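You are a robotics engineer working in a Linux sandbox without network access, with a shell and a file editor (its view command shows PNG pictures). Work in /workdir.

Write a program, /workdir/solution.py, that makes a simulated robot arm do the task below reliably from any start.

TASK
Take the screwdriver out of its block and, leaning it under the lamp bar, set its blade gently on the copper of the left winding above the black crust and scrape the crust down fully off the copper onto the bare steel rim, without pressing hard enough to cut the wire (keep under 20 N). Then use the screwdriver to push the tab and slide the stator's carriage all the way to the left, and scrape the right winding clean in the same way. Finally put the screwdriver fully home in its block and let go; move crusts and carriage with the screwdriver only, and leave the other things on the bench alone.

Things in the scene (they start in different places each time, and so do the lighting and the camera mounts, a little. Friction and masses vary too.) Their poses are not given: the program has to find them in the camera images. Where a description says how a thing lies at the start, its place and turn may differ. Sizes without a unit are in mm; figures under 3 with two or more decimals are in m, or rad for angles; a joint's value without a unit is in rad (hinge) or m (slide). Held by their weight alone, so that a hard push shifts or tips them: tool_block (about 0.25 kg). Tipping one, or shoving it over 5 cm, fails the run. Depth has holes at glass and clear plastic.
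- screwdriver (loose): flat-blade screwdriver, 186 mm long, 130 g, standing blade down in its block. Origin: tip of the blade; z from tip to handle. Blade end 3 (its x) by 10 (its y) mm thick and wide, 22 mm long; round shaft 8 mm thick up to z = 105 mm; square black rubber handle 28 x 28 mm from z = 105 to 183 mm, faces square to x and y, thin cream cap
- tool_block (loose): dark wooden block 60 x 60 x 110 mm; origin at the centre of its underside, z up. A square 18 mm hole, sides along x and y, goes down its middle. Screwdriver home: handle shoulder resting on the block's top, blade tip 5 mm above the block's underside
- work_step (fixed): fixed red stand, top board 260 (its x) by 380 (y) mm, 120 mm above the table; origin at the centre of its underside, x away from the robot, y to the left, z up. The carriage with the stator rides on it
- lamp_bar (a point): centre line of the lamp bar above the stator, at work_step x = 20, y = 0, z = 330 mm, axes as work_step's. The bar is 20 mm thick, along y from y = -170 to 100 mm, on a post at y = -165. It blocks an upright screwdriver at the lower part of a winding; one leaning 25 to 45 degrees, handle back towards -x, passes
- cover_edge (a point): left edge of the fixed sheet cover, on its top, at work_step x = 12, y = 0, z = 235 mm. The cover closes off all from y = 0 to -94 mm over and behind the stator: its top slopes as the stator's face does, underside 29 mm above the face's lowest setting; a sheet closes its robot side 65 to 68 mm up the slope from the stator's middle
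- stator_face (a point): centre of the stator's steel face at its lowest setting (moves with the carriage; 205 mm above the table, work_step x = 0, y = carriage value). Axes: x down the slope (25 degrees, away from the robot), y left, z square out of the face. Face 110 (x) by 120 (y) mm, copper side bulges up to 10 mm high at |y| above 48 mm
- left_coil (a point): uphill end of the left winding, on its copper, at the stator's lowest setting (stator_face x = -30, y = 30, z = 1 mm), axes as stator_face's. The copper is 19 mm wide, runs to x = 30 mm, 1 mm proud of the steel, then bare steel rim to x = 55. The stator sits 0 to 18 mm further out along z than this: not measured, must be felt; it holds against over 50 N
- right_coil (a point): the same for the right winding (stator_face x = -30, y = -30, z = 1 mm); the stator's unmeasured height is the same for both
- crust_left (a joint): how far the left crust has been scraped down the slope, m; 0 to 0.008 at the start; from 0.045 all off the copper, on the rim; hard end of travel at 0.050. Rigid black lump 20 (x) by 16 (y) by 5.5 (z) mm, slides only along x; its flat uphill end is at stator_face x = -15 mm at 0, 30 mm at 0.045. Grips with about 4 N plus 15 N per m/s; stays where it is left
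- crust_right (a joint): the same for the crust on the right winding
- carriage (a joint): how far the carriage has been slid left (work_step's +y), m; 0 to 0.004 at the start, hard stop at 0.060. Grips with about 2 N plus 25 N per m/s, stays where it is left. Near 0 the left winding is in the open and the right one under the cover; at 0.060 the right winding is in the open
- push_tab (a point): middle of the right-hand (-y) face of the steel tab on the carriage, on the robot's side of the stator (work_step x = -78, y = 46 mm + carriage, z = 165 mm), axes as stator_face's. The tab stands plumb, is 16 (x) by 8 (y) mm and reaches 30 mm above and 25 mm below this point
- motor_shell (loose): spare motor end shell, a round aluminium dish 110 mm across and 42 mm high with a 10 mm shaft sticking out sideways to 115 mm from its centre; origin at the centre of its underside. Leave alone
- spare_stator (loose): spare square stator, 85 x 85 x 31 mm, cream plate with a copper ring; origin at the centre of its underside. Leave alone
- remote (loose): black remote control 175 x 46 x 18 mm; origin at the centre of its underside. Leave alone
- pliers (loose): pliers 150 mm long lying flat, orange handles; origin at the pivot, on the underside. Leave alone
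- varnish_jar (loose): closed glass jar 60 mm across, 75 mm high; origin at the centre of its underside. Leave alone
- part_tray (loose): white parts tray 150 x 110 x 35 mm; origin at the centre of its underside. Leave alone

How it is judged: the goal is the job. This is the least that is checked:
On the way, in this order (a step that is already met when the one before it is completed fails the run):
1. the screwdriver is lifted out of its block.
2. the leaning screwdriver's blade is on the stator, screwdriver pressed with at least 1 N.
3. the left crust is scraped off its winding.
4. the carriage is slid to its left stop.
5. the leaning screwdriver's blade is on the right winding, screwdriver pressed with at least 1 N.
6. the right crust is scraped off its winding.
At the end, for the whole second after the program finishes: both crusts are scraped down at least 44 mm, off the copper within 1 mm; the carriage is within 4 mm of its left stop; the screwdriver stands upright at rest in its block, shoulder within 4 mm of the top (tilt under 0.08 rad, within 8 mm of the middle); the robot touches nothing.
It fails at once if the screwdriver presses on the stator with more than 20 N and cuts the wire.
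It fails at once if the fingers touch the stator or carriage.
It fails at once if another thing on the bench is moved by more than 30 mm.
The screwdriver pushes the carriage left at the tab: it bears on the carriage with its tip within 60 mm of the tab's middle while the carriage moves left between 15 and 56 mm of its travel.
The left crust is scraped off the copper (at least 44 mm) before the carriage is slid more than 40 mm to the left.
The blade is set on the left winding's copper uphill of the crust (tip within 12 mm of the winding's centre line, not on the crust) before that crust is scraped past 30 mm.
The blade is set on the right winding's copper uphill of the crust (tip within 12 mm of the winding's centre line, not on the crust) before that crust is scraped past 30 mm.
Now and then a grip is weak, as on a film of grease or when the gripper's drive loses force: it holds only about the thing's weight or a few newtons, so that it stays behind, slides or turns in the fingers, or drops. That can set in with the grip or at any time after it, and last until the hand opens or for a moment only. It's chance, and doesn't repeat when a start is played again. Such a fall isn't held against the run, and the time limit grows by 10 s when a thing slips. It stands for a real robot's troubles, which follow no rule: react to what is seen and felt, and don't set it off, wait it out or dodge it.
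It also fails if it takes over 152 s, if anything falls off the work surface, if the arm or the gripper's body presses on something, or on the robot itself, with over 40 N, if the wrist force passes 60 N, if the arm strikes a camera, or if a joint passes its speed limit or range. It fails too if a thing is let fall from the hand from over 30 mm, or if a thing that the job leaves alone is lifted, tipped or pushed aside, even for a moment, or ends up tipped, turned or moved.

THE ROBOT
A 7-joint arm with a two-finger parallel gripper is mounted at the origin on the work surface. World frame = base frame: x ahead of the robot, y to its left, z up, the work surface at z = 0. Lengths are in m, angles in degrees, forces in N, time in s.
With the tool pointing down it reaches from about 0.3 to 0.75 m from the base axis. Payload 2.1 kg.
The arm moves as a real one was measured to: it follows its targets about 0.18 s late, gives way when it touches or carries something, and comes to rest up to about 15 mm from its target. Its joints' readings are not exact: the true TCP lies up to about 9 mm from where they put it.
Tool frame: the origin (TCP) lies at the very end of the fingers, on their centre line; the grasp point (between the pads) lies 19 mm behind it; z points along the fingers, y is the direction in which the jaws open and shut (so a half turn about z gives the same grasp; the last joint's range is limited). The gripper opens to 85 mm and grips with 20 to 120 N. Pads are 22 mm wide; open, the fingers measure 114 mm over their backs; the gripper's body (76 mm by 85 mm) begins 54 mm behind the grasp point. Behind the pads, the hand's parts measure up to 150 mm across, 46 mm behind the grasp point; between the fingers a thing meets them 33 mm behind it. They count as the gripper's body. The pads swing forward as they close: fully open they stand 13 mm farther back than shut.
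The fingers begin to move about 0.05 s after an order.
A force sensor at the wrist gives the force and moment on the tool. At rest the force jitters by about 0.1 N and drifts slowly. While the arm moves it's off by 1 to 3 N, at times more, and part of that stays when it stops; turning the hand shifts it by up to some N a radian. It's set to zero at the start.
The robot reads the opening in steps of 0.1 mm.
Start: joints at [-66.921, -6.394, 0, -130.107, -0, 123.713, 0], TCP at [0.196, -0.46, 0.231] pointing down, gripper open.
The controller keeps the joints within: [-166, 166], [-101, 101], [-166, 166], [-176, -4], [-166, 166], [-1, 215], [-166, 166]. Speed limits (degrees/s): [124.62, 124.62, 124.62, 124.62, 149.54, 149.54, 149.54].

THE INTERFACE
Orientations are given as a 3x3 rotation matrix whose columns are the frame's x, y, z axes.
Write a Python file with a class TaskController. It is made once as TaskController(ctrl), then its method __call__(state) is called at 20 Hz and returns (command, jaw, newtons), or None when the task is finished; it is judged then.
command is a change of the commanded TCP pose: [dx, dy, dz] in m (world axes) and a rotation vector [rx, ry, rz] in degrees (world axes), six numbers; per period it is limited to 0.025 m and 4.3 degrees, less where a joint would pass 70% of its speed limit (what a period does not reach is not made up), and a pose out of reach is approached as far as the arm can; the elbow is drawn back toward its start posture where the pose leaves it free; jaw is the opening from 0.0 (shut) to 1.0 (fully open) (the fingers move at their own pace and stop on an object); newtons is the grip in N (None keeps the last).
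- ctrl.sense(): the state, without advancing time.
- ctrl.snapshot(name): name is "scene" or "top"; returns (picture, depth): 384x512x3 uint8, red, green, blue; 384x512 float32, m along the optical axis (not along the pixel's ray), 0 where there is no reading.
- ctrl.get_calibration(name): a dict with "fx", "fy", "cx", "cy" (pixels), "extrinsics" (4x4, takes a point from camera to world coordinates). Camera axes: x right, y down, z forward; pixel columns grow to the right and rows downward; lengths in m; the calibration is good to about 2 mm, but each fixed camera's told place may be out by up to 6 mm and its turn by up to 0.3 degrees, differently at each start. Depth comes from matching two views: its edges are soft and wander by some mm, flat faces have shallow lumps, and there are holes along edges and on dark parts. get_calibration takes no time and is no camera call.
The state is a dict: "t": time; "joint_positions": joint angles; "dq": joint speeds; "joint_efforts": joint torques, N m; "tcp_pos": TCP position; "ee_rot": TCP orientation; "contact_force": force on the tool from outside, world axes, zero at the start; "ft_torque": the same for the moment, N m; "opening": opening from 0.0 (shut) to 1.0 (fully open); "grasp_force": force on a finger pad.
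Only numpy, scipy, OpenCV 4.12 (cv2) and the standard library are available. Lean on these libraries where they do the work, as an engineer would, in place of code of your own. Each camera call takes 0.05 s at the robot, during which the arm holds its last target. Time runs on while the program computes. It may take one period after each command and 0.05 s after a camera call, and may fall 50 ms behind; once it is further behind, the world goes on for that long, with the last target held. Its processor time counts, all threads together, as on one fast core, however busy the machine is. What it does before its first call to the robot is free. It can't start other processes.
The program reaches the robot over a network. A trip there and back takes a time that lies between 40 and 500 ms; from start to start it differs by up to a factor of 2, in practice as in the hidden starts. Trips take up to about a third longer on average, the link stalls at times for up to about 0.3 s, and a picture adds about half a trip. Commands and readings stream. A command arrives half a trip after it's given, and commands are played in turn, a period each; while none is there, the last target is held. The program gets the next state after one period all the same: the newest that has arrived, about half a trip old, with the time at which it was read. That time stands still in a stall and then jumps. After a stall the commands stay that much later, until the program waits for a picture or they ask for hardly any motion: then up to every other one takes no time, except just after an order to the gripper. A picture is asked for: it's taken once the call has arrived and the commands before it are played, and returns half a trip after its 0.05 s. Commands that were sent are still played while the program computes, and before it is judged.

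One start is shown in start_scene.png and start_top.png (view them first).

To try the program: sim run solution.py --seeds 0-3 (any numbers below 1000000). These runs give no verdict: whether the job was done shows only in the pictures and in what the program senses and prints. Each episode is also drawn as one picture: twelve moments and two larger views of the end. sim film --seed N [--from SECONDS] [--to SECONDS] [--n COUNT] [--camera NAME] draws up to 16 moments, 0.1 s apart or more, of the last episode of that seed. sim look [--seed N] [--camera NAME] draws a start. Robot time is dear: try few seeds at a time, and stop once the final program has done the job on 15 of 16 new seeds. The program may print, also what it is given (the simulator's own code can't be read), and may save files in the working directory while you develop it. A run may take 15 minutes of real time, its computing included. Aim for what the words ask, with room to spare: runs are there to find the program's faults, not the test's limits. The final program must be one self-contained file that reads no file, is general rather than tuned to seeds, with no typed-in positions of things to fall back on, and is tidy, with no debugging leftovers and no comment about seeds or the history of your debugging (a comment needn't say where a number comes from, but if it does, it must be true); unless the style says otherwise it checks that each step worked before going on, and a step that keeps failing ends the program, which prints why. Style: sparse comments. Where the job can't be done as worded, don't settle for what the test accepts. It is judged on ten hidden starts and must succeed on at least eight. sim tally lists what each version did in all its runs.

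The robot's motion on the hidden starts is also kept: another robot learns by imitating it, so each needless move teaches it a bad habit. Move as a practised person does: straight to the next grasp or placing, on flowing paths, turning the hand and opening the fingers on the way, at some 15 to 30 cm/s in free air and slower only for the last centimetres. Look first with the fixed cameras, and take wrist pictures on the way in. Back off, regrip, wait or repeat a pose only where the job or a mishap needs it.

View /workdir/start_scene.png

View /workdir/start_top.png

```bash
cd /workdir; ls -la; sim --help; sim run --help; sim film --help; sim look --help; nproc; python3 -c "import matplotlib; print(1)"
```

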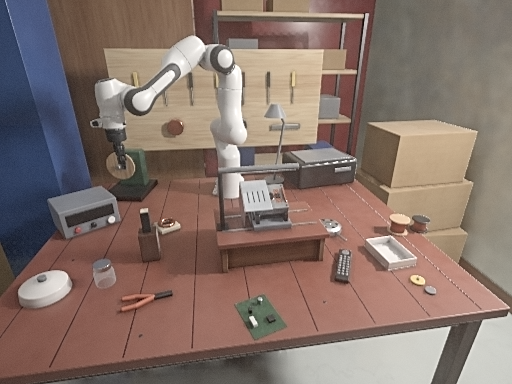

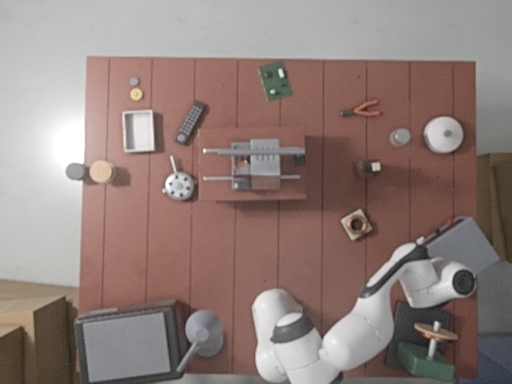

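```text
total 552
drwxr-xr-x  3 agent agent   4096 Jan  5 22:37 .
drwxr-xr-x 23 root  root    4096 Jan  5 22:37 ..
drwxr-xr-x  2 agent agent   4096 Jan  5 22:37 pics
-rw-r--r--  1 agent agent 289145 Jan  1  1970 start_scene.png
-rw-r--r--  1 agent agent 261024 Jan  1  1970 start_top.png
usage: sim [-h] {run,look,film,tally} ...

positional arguments:
  {run,look,film,tally}

options:
  -h, --help            show this help message and exit
usage: sim run [-h] [--seeds SEEDS] [--film] program

positional arguments:
  program

options:
  -h, --help     show this help message and exit
  --seeds SEEDS
  --film
usage: sim film [-h] [--seed SEED] [--from START] [--to STOP] [--n N]
                [--camera CAMERA]

options:
  -h, --help       show this help message and exit
  --seed SEED
  --from START
  --to STOP
  --n N
  --camera CAMERA
usage: sim look [-h] [--seed SEED] [--camera CAMERA]

options:
  -h, --help       show this help message and exit
  --seed SEED
  --camera CAMERA
4
Traceback (most recent call last):
  File "<string>", line 1, in <module>
    import matplotlib; print(1)
    ^^^^^^^^^^^^^^^^^
ModuleNotFoundError: No module named 'matplotlib'
```

```bash
cd /workdir; mkdir -p data; cat > cap.py <<'E'
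import numpy as np, pickle, os, time
class TaskController:
    def __init__(s, c):
        s.c=c
    def __call__(s, st):
        d={'st':st}
        for n in ('top','scene'):
            d[n]=[s.c.snapshot(n) for i in range(3)]
            d[n+'_cal']=s.c.get_calibration(n)
            print(s.c.sense()['t'], d[n+'_cal'])
        print(st)
        pickle.dump(d,open('/workdir/data/cap_%d.pkl'%(time.time()*1000),'wb'))
        return None
E
time sim run cap.py --seeds 0-5; ls data pics
```

```text
seed 0: ran (5.16 s)
  peaks (forces smoothed over 0.04 s; joint_speed as a share of its limit): {'wrist_N': 0.07, 'joint_speed': 0.0}
  printed:
    1.7833 {'fx': 496.2803104665997, 'fy': 496.2803104665997, 'cx': 256.49812555060447, 'cy': 175.87666200957116, 'extrinsics': array([[-7.35399524e-03, -9.97350595e-01,  7.23720172e-02,
             3.85013604e-01],
           [-9.99972526e-01,  7.26738884e-03, -1.45993748e-03,
             5.66640196e-02],
           [ 9.30113928e-04, -7.23807652e-02, -9.97376639e-01,
             1.85086557e+00],
           [ 0.00000000e+00,  0.00000000e+00,  0.00000000e+00,
             1.00000000e+00]])}
    3.675 {'fx': 307.9857473370785, 'fy': 307.9857473370785, 'cx': 259.6094170455945, 'cy': 195.82921573916428, 'extrinsics': array([[ 0.16578463,  0.43719443, -0.88395503,  1.47866831],
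           [ 0.98614368, -0.06803463,  0.1513008 , -0.09993732],
           [ 0.00600831, -0.89679001, -0.44241562,  0.68957136],
           [ 0.        ,  0.        ,  0.        ,  1.        ]])}
    {'t': 0.0, 'joint_positions': array([-6.69220231e+01, -6.45211683e+00,  4.21161736e-03, -1.30063266e+02,
           -1.87064411e-06,  1.23711640e+02,  9.99380915e-04]), 'dq': array([-0.06043094, -0.01501961, -0.03026951,  0.00977098,  0.04556593,
            0.10333703,  0.00938579]), 'joint_efforts': array([-2.40737133e-02, -2.60341729e+01, -1.21447875e-01,  2.22227657e+01,
            5.75182294e-01,  2.39656044e+00,  1.48384435e-01]), 'tcp_pos': array([ 0.19619234, -0.46036575,  0.23216655]), 'ee_rot': array([[ 3.92034107e-01, -9.19950432e-01,  6.79991204e-04],
           [-9.19949011e-01, -3.92034696e-01, -1.61673172e-03],
           [ 1.75389319e-03,  8.25674151e-06, -9.99998462e-01]]), 'contact_force': array([0., 0., 0.]), 'ft_torque': array([-0.00270068, -0.0017469 , -0.00406226]), 'grasp_force': 0.0, 'opening': 0.9995901639344263}
seed 1: ran (6.0 s)
  peaks (forces smoothed over 0.04 s; joint_speed as a share of its limit): {'wrist_N': 0.07, 'joint_speed': 0.0}
  printed:
    2.1417 {'fx': 496.2803104665997, 'fy': 496.2803104665997, 'cx': 256.49812555060447, 'cy': 175.87666200957116, 'extrinsics': array([[-0.02014449, -0.99667938,  0.07889501,  0.36750758],
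           [-0.99979027,  0.02037267,  0.00208818,  0.06723657],
           [-0.00368855, -0.0788364 , -0.99688074,  1.87192497],
           [ 0.        ,  0.        ,  0.        ,  1.        ]])}
    4.4833 {'fx': 307.9857473370785, 'fy': 307.9857473370785, 'cx': 259.6094170455945, 'cy': 195.82921573916428, 'extrinsics': array([[ 0.19260593,  0.41132636, -0.89090604,  1.48146173],
           [ 0.98123484, -0.07239809,  0.17870841, -0.12135108],
           [ 0.00900759, -0.90860835, -0.41755206,  0.65119679],
           [ 0.        ,  0.        ,  0.        ,  1.        ]])}
    {'t': 0.0, 'joint_positions': array([-6.69213724e+01, -6.45152054e+00,  3.30423132e-03, -1.30063914e+02,
            1.81929338e-04,  1.23713361e+02, -2.86671803e-04]), 'dq': array([-0.05171523,  0.00711517,  0.08344384,  0.06133269,  0.05304755,
            0.0580957 ,  0.02646145]), 'joint_efforts': array([-2.16009971e-02, -2.60157736e+01, -1.12602634e-01,  2.22446681e+01,
            5.91572208e-01,  2.40362708e+00,  1.48096350e-01]), 'tcp_pos': array([ 0.19619204, -0.46036867,  0.23215887]), 'ee_rot': array([[ 3.92049079e-01, -9.19944046e-01,  6.87340983e-04],
           [-9.19942615e-01, -3.92049682e-01, -1.62265047e-03],
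           [ 1.76221946e-03,  3.84436335e-06, -9.99998447e-01]]), 'contact_force': array([0., 0., 0.]), 'ft_torque': array([ 0.00400868, -0.00917166,  0.00271353]), 'grasp_force': 0.0, 'opening': 0.9995901639344263}
seed 2: ran (5.46 s)
  peaks (forces smoothed over 0.04 s; joint_speed as a share of its limit): {'wrist_N': 0.07, 'joint_speed': 0.0}
  printed:
    1.7417 {'fx': 496.2803104665997, 'fy': 496.2803104665997, 'cx': 256.49812555060447, 'cy': 175.87666200957116, 'extrinsics': array([[ 0.0146139 , -0.99691091,  0.0771691 ,  0.37893698],
           [-0.99972988, -0.01596284, -0.01689251,  0.08419187],
           [ 0.01807216, -0.07690139, -0.9968749 ,  1.87723437],
           [ 0.        ,  0.        ,  0.        ,  1.        ]])}
    3.95 {'fx': 307.9857473370785, 'fy': 307.9857473370785, 'cx': 259.6094170455945, 'cy': 195.82921573916428, 'extrinsics': array([[ 0.15725833,  0.42838545, -0.88980657,  1.49797663],
           [ 0.98733207, -0.0874513 ,  0.13239207, -0.0937804 ],
           [-0.02109991, -0.89935431, -0.43671113,  0.67534061],
           [ 0.        ,  0.        ,  0.        ,  1.        ]])}
    {'t': 0.0, 'joint_positions': array([-6.69204967e+01, -6.45149827e+00,  3.72270160e-03, -1.30063327e+02,
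           -5.25959759e-04,  1.23713883e+02,  1.46945960e-04]), 'dq': array([ 0.03632534,  0.03089567,  0.05481031, -0.03368079,  0.04568987,
            0.02768398,  0.00803752]), 'joint_efforts': array([-2.44056448e-02, -2.60326621e+01, -1.40101928e-01,  2.22225650e+01,
            5.80222994e-01,  2.39780918e+00,  1.28482621e-01]), 'tcp_pos': array([ 0.19620293, -0.46037148,  0.23216413]), 'ee_rot': array([[ 3.92069152e-01, -9.19935493e-01,  6.84604416e-04],
           [-9.19934024e-01, -3.92069749e-01, -1.64443393e-03],
           [ 1.78118582e-03,  1.49409223e-05, -9.99998414e-01]]), 'contact_force': array([0., 0., 0.]), 'ft_torque': array([ 0.00100957,  0.005267  , -0.0028686 ]), 'grasp_force': 0.0, 'opening': 0.9995901639344263}
seed 3: ran (6.53 s)
  peaks (forces smoothed over 0.04 s; joint_speed as a share of its limit): {'wrist_N': 0.07, 'joint_speed': 0.0}
  printed:
    2.3917 {'fx': 496.2803104665997, 'fy': 496.2803104665997, 'cx': 256.49812555060447, 'cy': 175.87666200957116, 'extrinsics': array([[ 0.02340473, -0.99820515,  0.05512435,  0.39196669],
           [-0.99971497, -0.023109  ,  0.00599612,  0.06739362],
           [-0.00471149, -0.05524898, -0.99846149,  1.8781447 ],
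           [ 0.        ,  0.        ,  0.        ,  1.        ]])}
    4.9083 {'fx': 307.9857473370785, 'fy': 307.9857473370785, 'cx': 259.6094170455945, 'cy': 195.82921573916428, 'extrinsics': array([[ 0.16613083,  0.43201541, -0.88643287,  1.49720046],
           [ 0.98608084, -0.07890454,  0.14635113, -0.10922113],
           [-0.00671763, -0.8984079 , -0.43911059,  0.6766155 ],
           [ 0.        ,  0.        ,  0.        ,  1.        ]])}
    {'t': 0.0, 'joint_positions': array([-6.69211277e+01, -6.45161534e+00,  3.07283854e-03, -1.30063401e+02,
            1.05763212e-03,  1.23713018e+02,  3.52113696e-04]), 'dq': array([ 0.00521389,  0.04265884,  0.0073298 , -0.01980355,  0.01681385,
           -0.02341074,  0.00026495]), 'joint_efforts': array([-5.72550166e-03, -2.60248050e+01, -1.30495826e-01,  2.22057618e+01,
            5.79744645e-01,  2.40848862e+00,  1.51936375e-01]), 'tcp_pos': array([ 0.19619569, -0.4603696 ,  0.23216323]), 'ee_rot': array([[ 3.92031252e-01, -9.19951632e-01,  7.01267885e-04],
           [-9.19950203e-01, -3.92031879e-01, -1.62174306e-03],
           [ 1.76684455e-03, -9.35756798e-06, -9.99998439e-01]]), 'contact_force': array([0., 0., 0.]), 'ft_torque': array([-0.00266795, -0.00370893, -0.0056716 ]), 'grasp_force': 0.0, 'opening': 0.9995901639344263}
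seed 4: ran (4.68 s)
  peaks (forces smoothed over 0.04 s; joint_speed as a share of its limit): {'wrist_N': 0.07, 'joint_speed': 0.0}
  printed:
    1.4917 {'fx': 496.2803104665997, 'fy': 496.2803104665997, 'cx': 256.49812555060447, 'cy': 175.87666200957116, 'extrinsics': array([[ 0.01206015, -0.99661702,  0.08129612,  0.36856365],
           [-0.99987695, -0.01120394,  0.01097995,  0.05413366],
           [-0.01003197, -0.08141854, -0.99662951,  1.87531383],
           [ 0.        ,  0.        ,  0.        ,  1.        ]])}
    3.15 {'fx': 307.9857473370785, 'fy': 307.9857473370785, 'cx': 259.6094170455945, 'cy': 195.82921573916428, 'extrinsics': array([[ 0.16714125,  0.41082613, -0.89626207,  1.4947718 ],
           [ 0.98588945, -0.07818311,  0.14801824, -0.08413825],
           [-0.0092628 , -0.90835527, -0.41809677,  0.67625585],
           [ 0.        ,  0.        ,  0.        ,  1.        ]])}
    {'t': 0.0, 'joint_positions': array([-6.69212191e+01, -6.45149315e+00,  3.53896978e-03, -1.30062879e+02,
            3.17654164e-04,  1.23712974e+02, -1.05982863e-03]), 'dq': array([-0.0180615 , -0.01680289, -0.00827085,  0.02382771,  0.03967306,
            0.00091508,  0.00011041]), 'joint_efforts': array([-1.78027161e-02, -2.60475528e+01, -1.37219548e-01,  2.22259392e+01,
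            5.71374549e-01,  2.42203155e+00,  1.24025379e-01]), 'tcp_pos': array([ 0.19619775, -0.46037245,  0.23216623]), 'ee_rot': array([[ 3.92066484e-01, -9.19936624e-01,  6.92984751e-04],
           [-9.19935176e-01, -3.92067096e-01, -1.63201116e-03],
           [ 1.77304335e-03,  2.35582660e-06, -9.99998428e-01]]), 'contact_force': array([0., 0., 0.]), 'ft_torque': array([ 0.01053452, -0.00756633,  0.01131287]), 'grasp_force': 0.0, 'opening': 0.9995901639344263}
seed 5: ran (6.45 s)
  peaks (forces smoothed over 0.04 s; joint_speed as a share of its limit): {'wrist_N': 0.07, 'joint_speed': 0.0}
  printed:
    2.2833 {'fx': 496.2803104665997, 'fy': 496.2803104665997, 'cx': 256.49812555060447, 'cy': 175.87666200957116, 'extrinsics': array([[-0.01620324, -0.99748197,  0.06904467,  0.37746087],
           [-0.9998007 ,  0.01535804, -0.01275466,  0.07907967],
           [ 0.01166215, -0.06923757, -0.99753203,  1.86298669],
           [ 0.        ,  0.        ,  0.        ,  1.        ]])}
    4.8583 {'fx': 307.9857473370785, 'fy': 307.9857473370785, 'cx': 259.6094170455945, 'cy': 195.82921573916428, 'extrinsics': array([[ 0.16509855,  0.42515198, -0.88993722,  1.48499997],
           [ 0.98609076, -0.05361703,  0.15732207, -0.11214216],
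           [ 0.01917   , -0.90353252, -0.42809053,  0.67544504],
           [ 0.        ,  0.        ,  0.        ,  1.        ]])}
    {'t': 0.0, 'joint_positions': array([-6.69210787e+01, -6.45218306e+00,  3.36978732e-03, -1.30064393e+02,
            4.41255053e-04,  1.23712156e+02, -1.25689531e-03]), 'dq': array([-0.03006284, -0.04316843,  0.03721638,  0.00884186,  0.04308569,
           -0.06231767, -0.03444608]), 'joint_efforts': array([-1.01283904e-02, -2.60520217e+01, -1.20356246e-01,  2.21972926e+01,
            5.68054341e-01,  2.39323972e+00,  1.55892934e-01]), 'tcp_pos': array([ 0.19619244, -0.46035951,  0.232159  ]), 'ee_rot': array([[ 3.92068121e-01, -9.19935933e-01,  6.83706726e-04],
           [-9.19934534e-01, -3.92068717e-01, -1.60482095e-03],
           [ 1.74439247e-03,  2.33704091e-07, -9.99998479e-01]]), 'contact_force': array([0., 0., 0.]), 'ft_torque': array([-0.00089029,  0.00238302,  0.00382001]), 'grasp_force': 0.0, 'opening': 0.9995901639344263}
6 run
data:
cap_1799188658923.pkl
cap_1799188659250.pkl
cap_1799188659392.pkl
cap_1799188660150.pkl
cap_1799188666460.pkl
cap_1799188667887.pkl

pics:

real	0m17.809s
user	0m0.027s
sys	0m0.009s
```

```bash
cd /workdir; cat > v.py <<'E'
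import numpy as np, pickle, glob, cv2
fs=sorted(glob.glob('data/cap_*.pkl'))
def cloud(dep,cal):
    v,u=np.mgrid[:dep.shape[0],:dep.shape[1]]
    P=np.stack([(u-cal['cx'])/cal['fx']*dep,(v-cal['cy'])/cal['fy']*dep,dep],-1)
    E=cal['extrinsics']; return P@E[:3,:3].T+E[:3,3]
if __name__=='__main__':
    A=[];B=[]
    for f in fs:
        d=pickle.load(open(f,'rb'))
        A.append(d['top'][0][0]);B.append(d['scene'][0][0])
    cv2.imwrite('a.png',np.vstack([np.hstack(A[:3]),np.hstack(B[:3]),np.hstack(A[3:]),np.hstack(B[3:])])[...,::-1])
    d=pickle.load(open(fs[0],'rb'))
    for n,(x0,x1,y0,y1) in (('top',(180,420,100,220)),('scene',(110,350,160,280))):
        im,dep=d[n][0]; P=cloud(dep,d[n+'_cal'])
        z=cv2.applyColorMap(np.clip(P[...,2]/0.35*255,0,255).astype('u1'),cv2.COLORMAP_TURBO); z[dep==0]=0
        cv2.imwrite(n+'.png',np.vstack([cv2.resize(im[y0:y1,x0:x1,::-1],None,fx=6,fy=6,interpolation=cv2.INTER_CUBIC),cv2.resize(z[y0:y1,x0:x1],None,fx=6,fy=6,interpolation=0)]))
E
python3 v.py
```

View /workdir/a.png

View /workdir/top.png

View /workdir/scene.png

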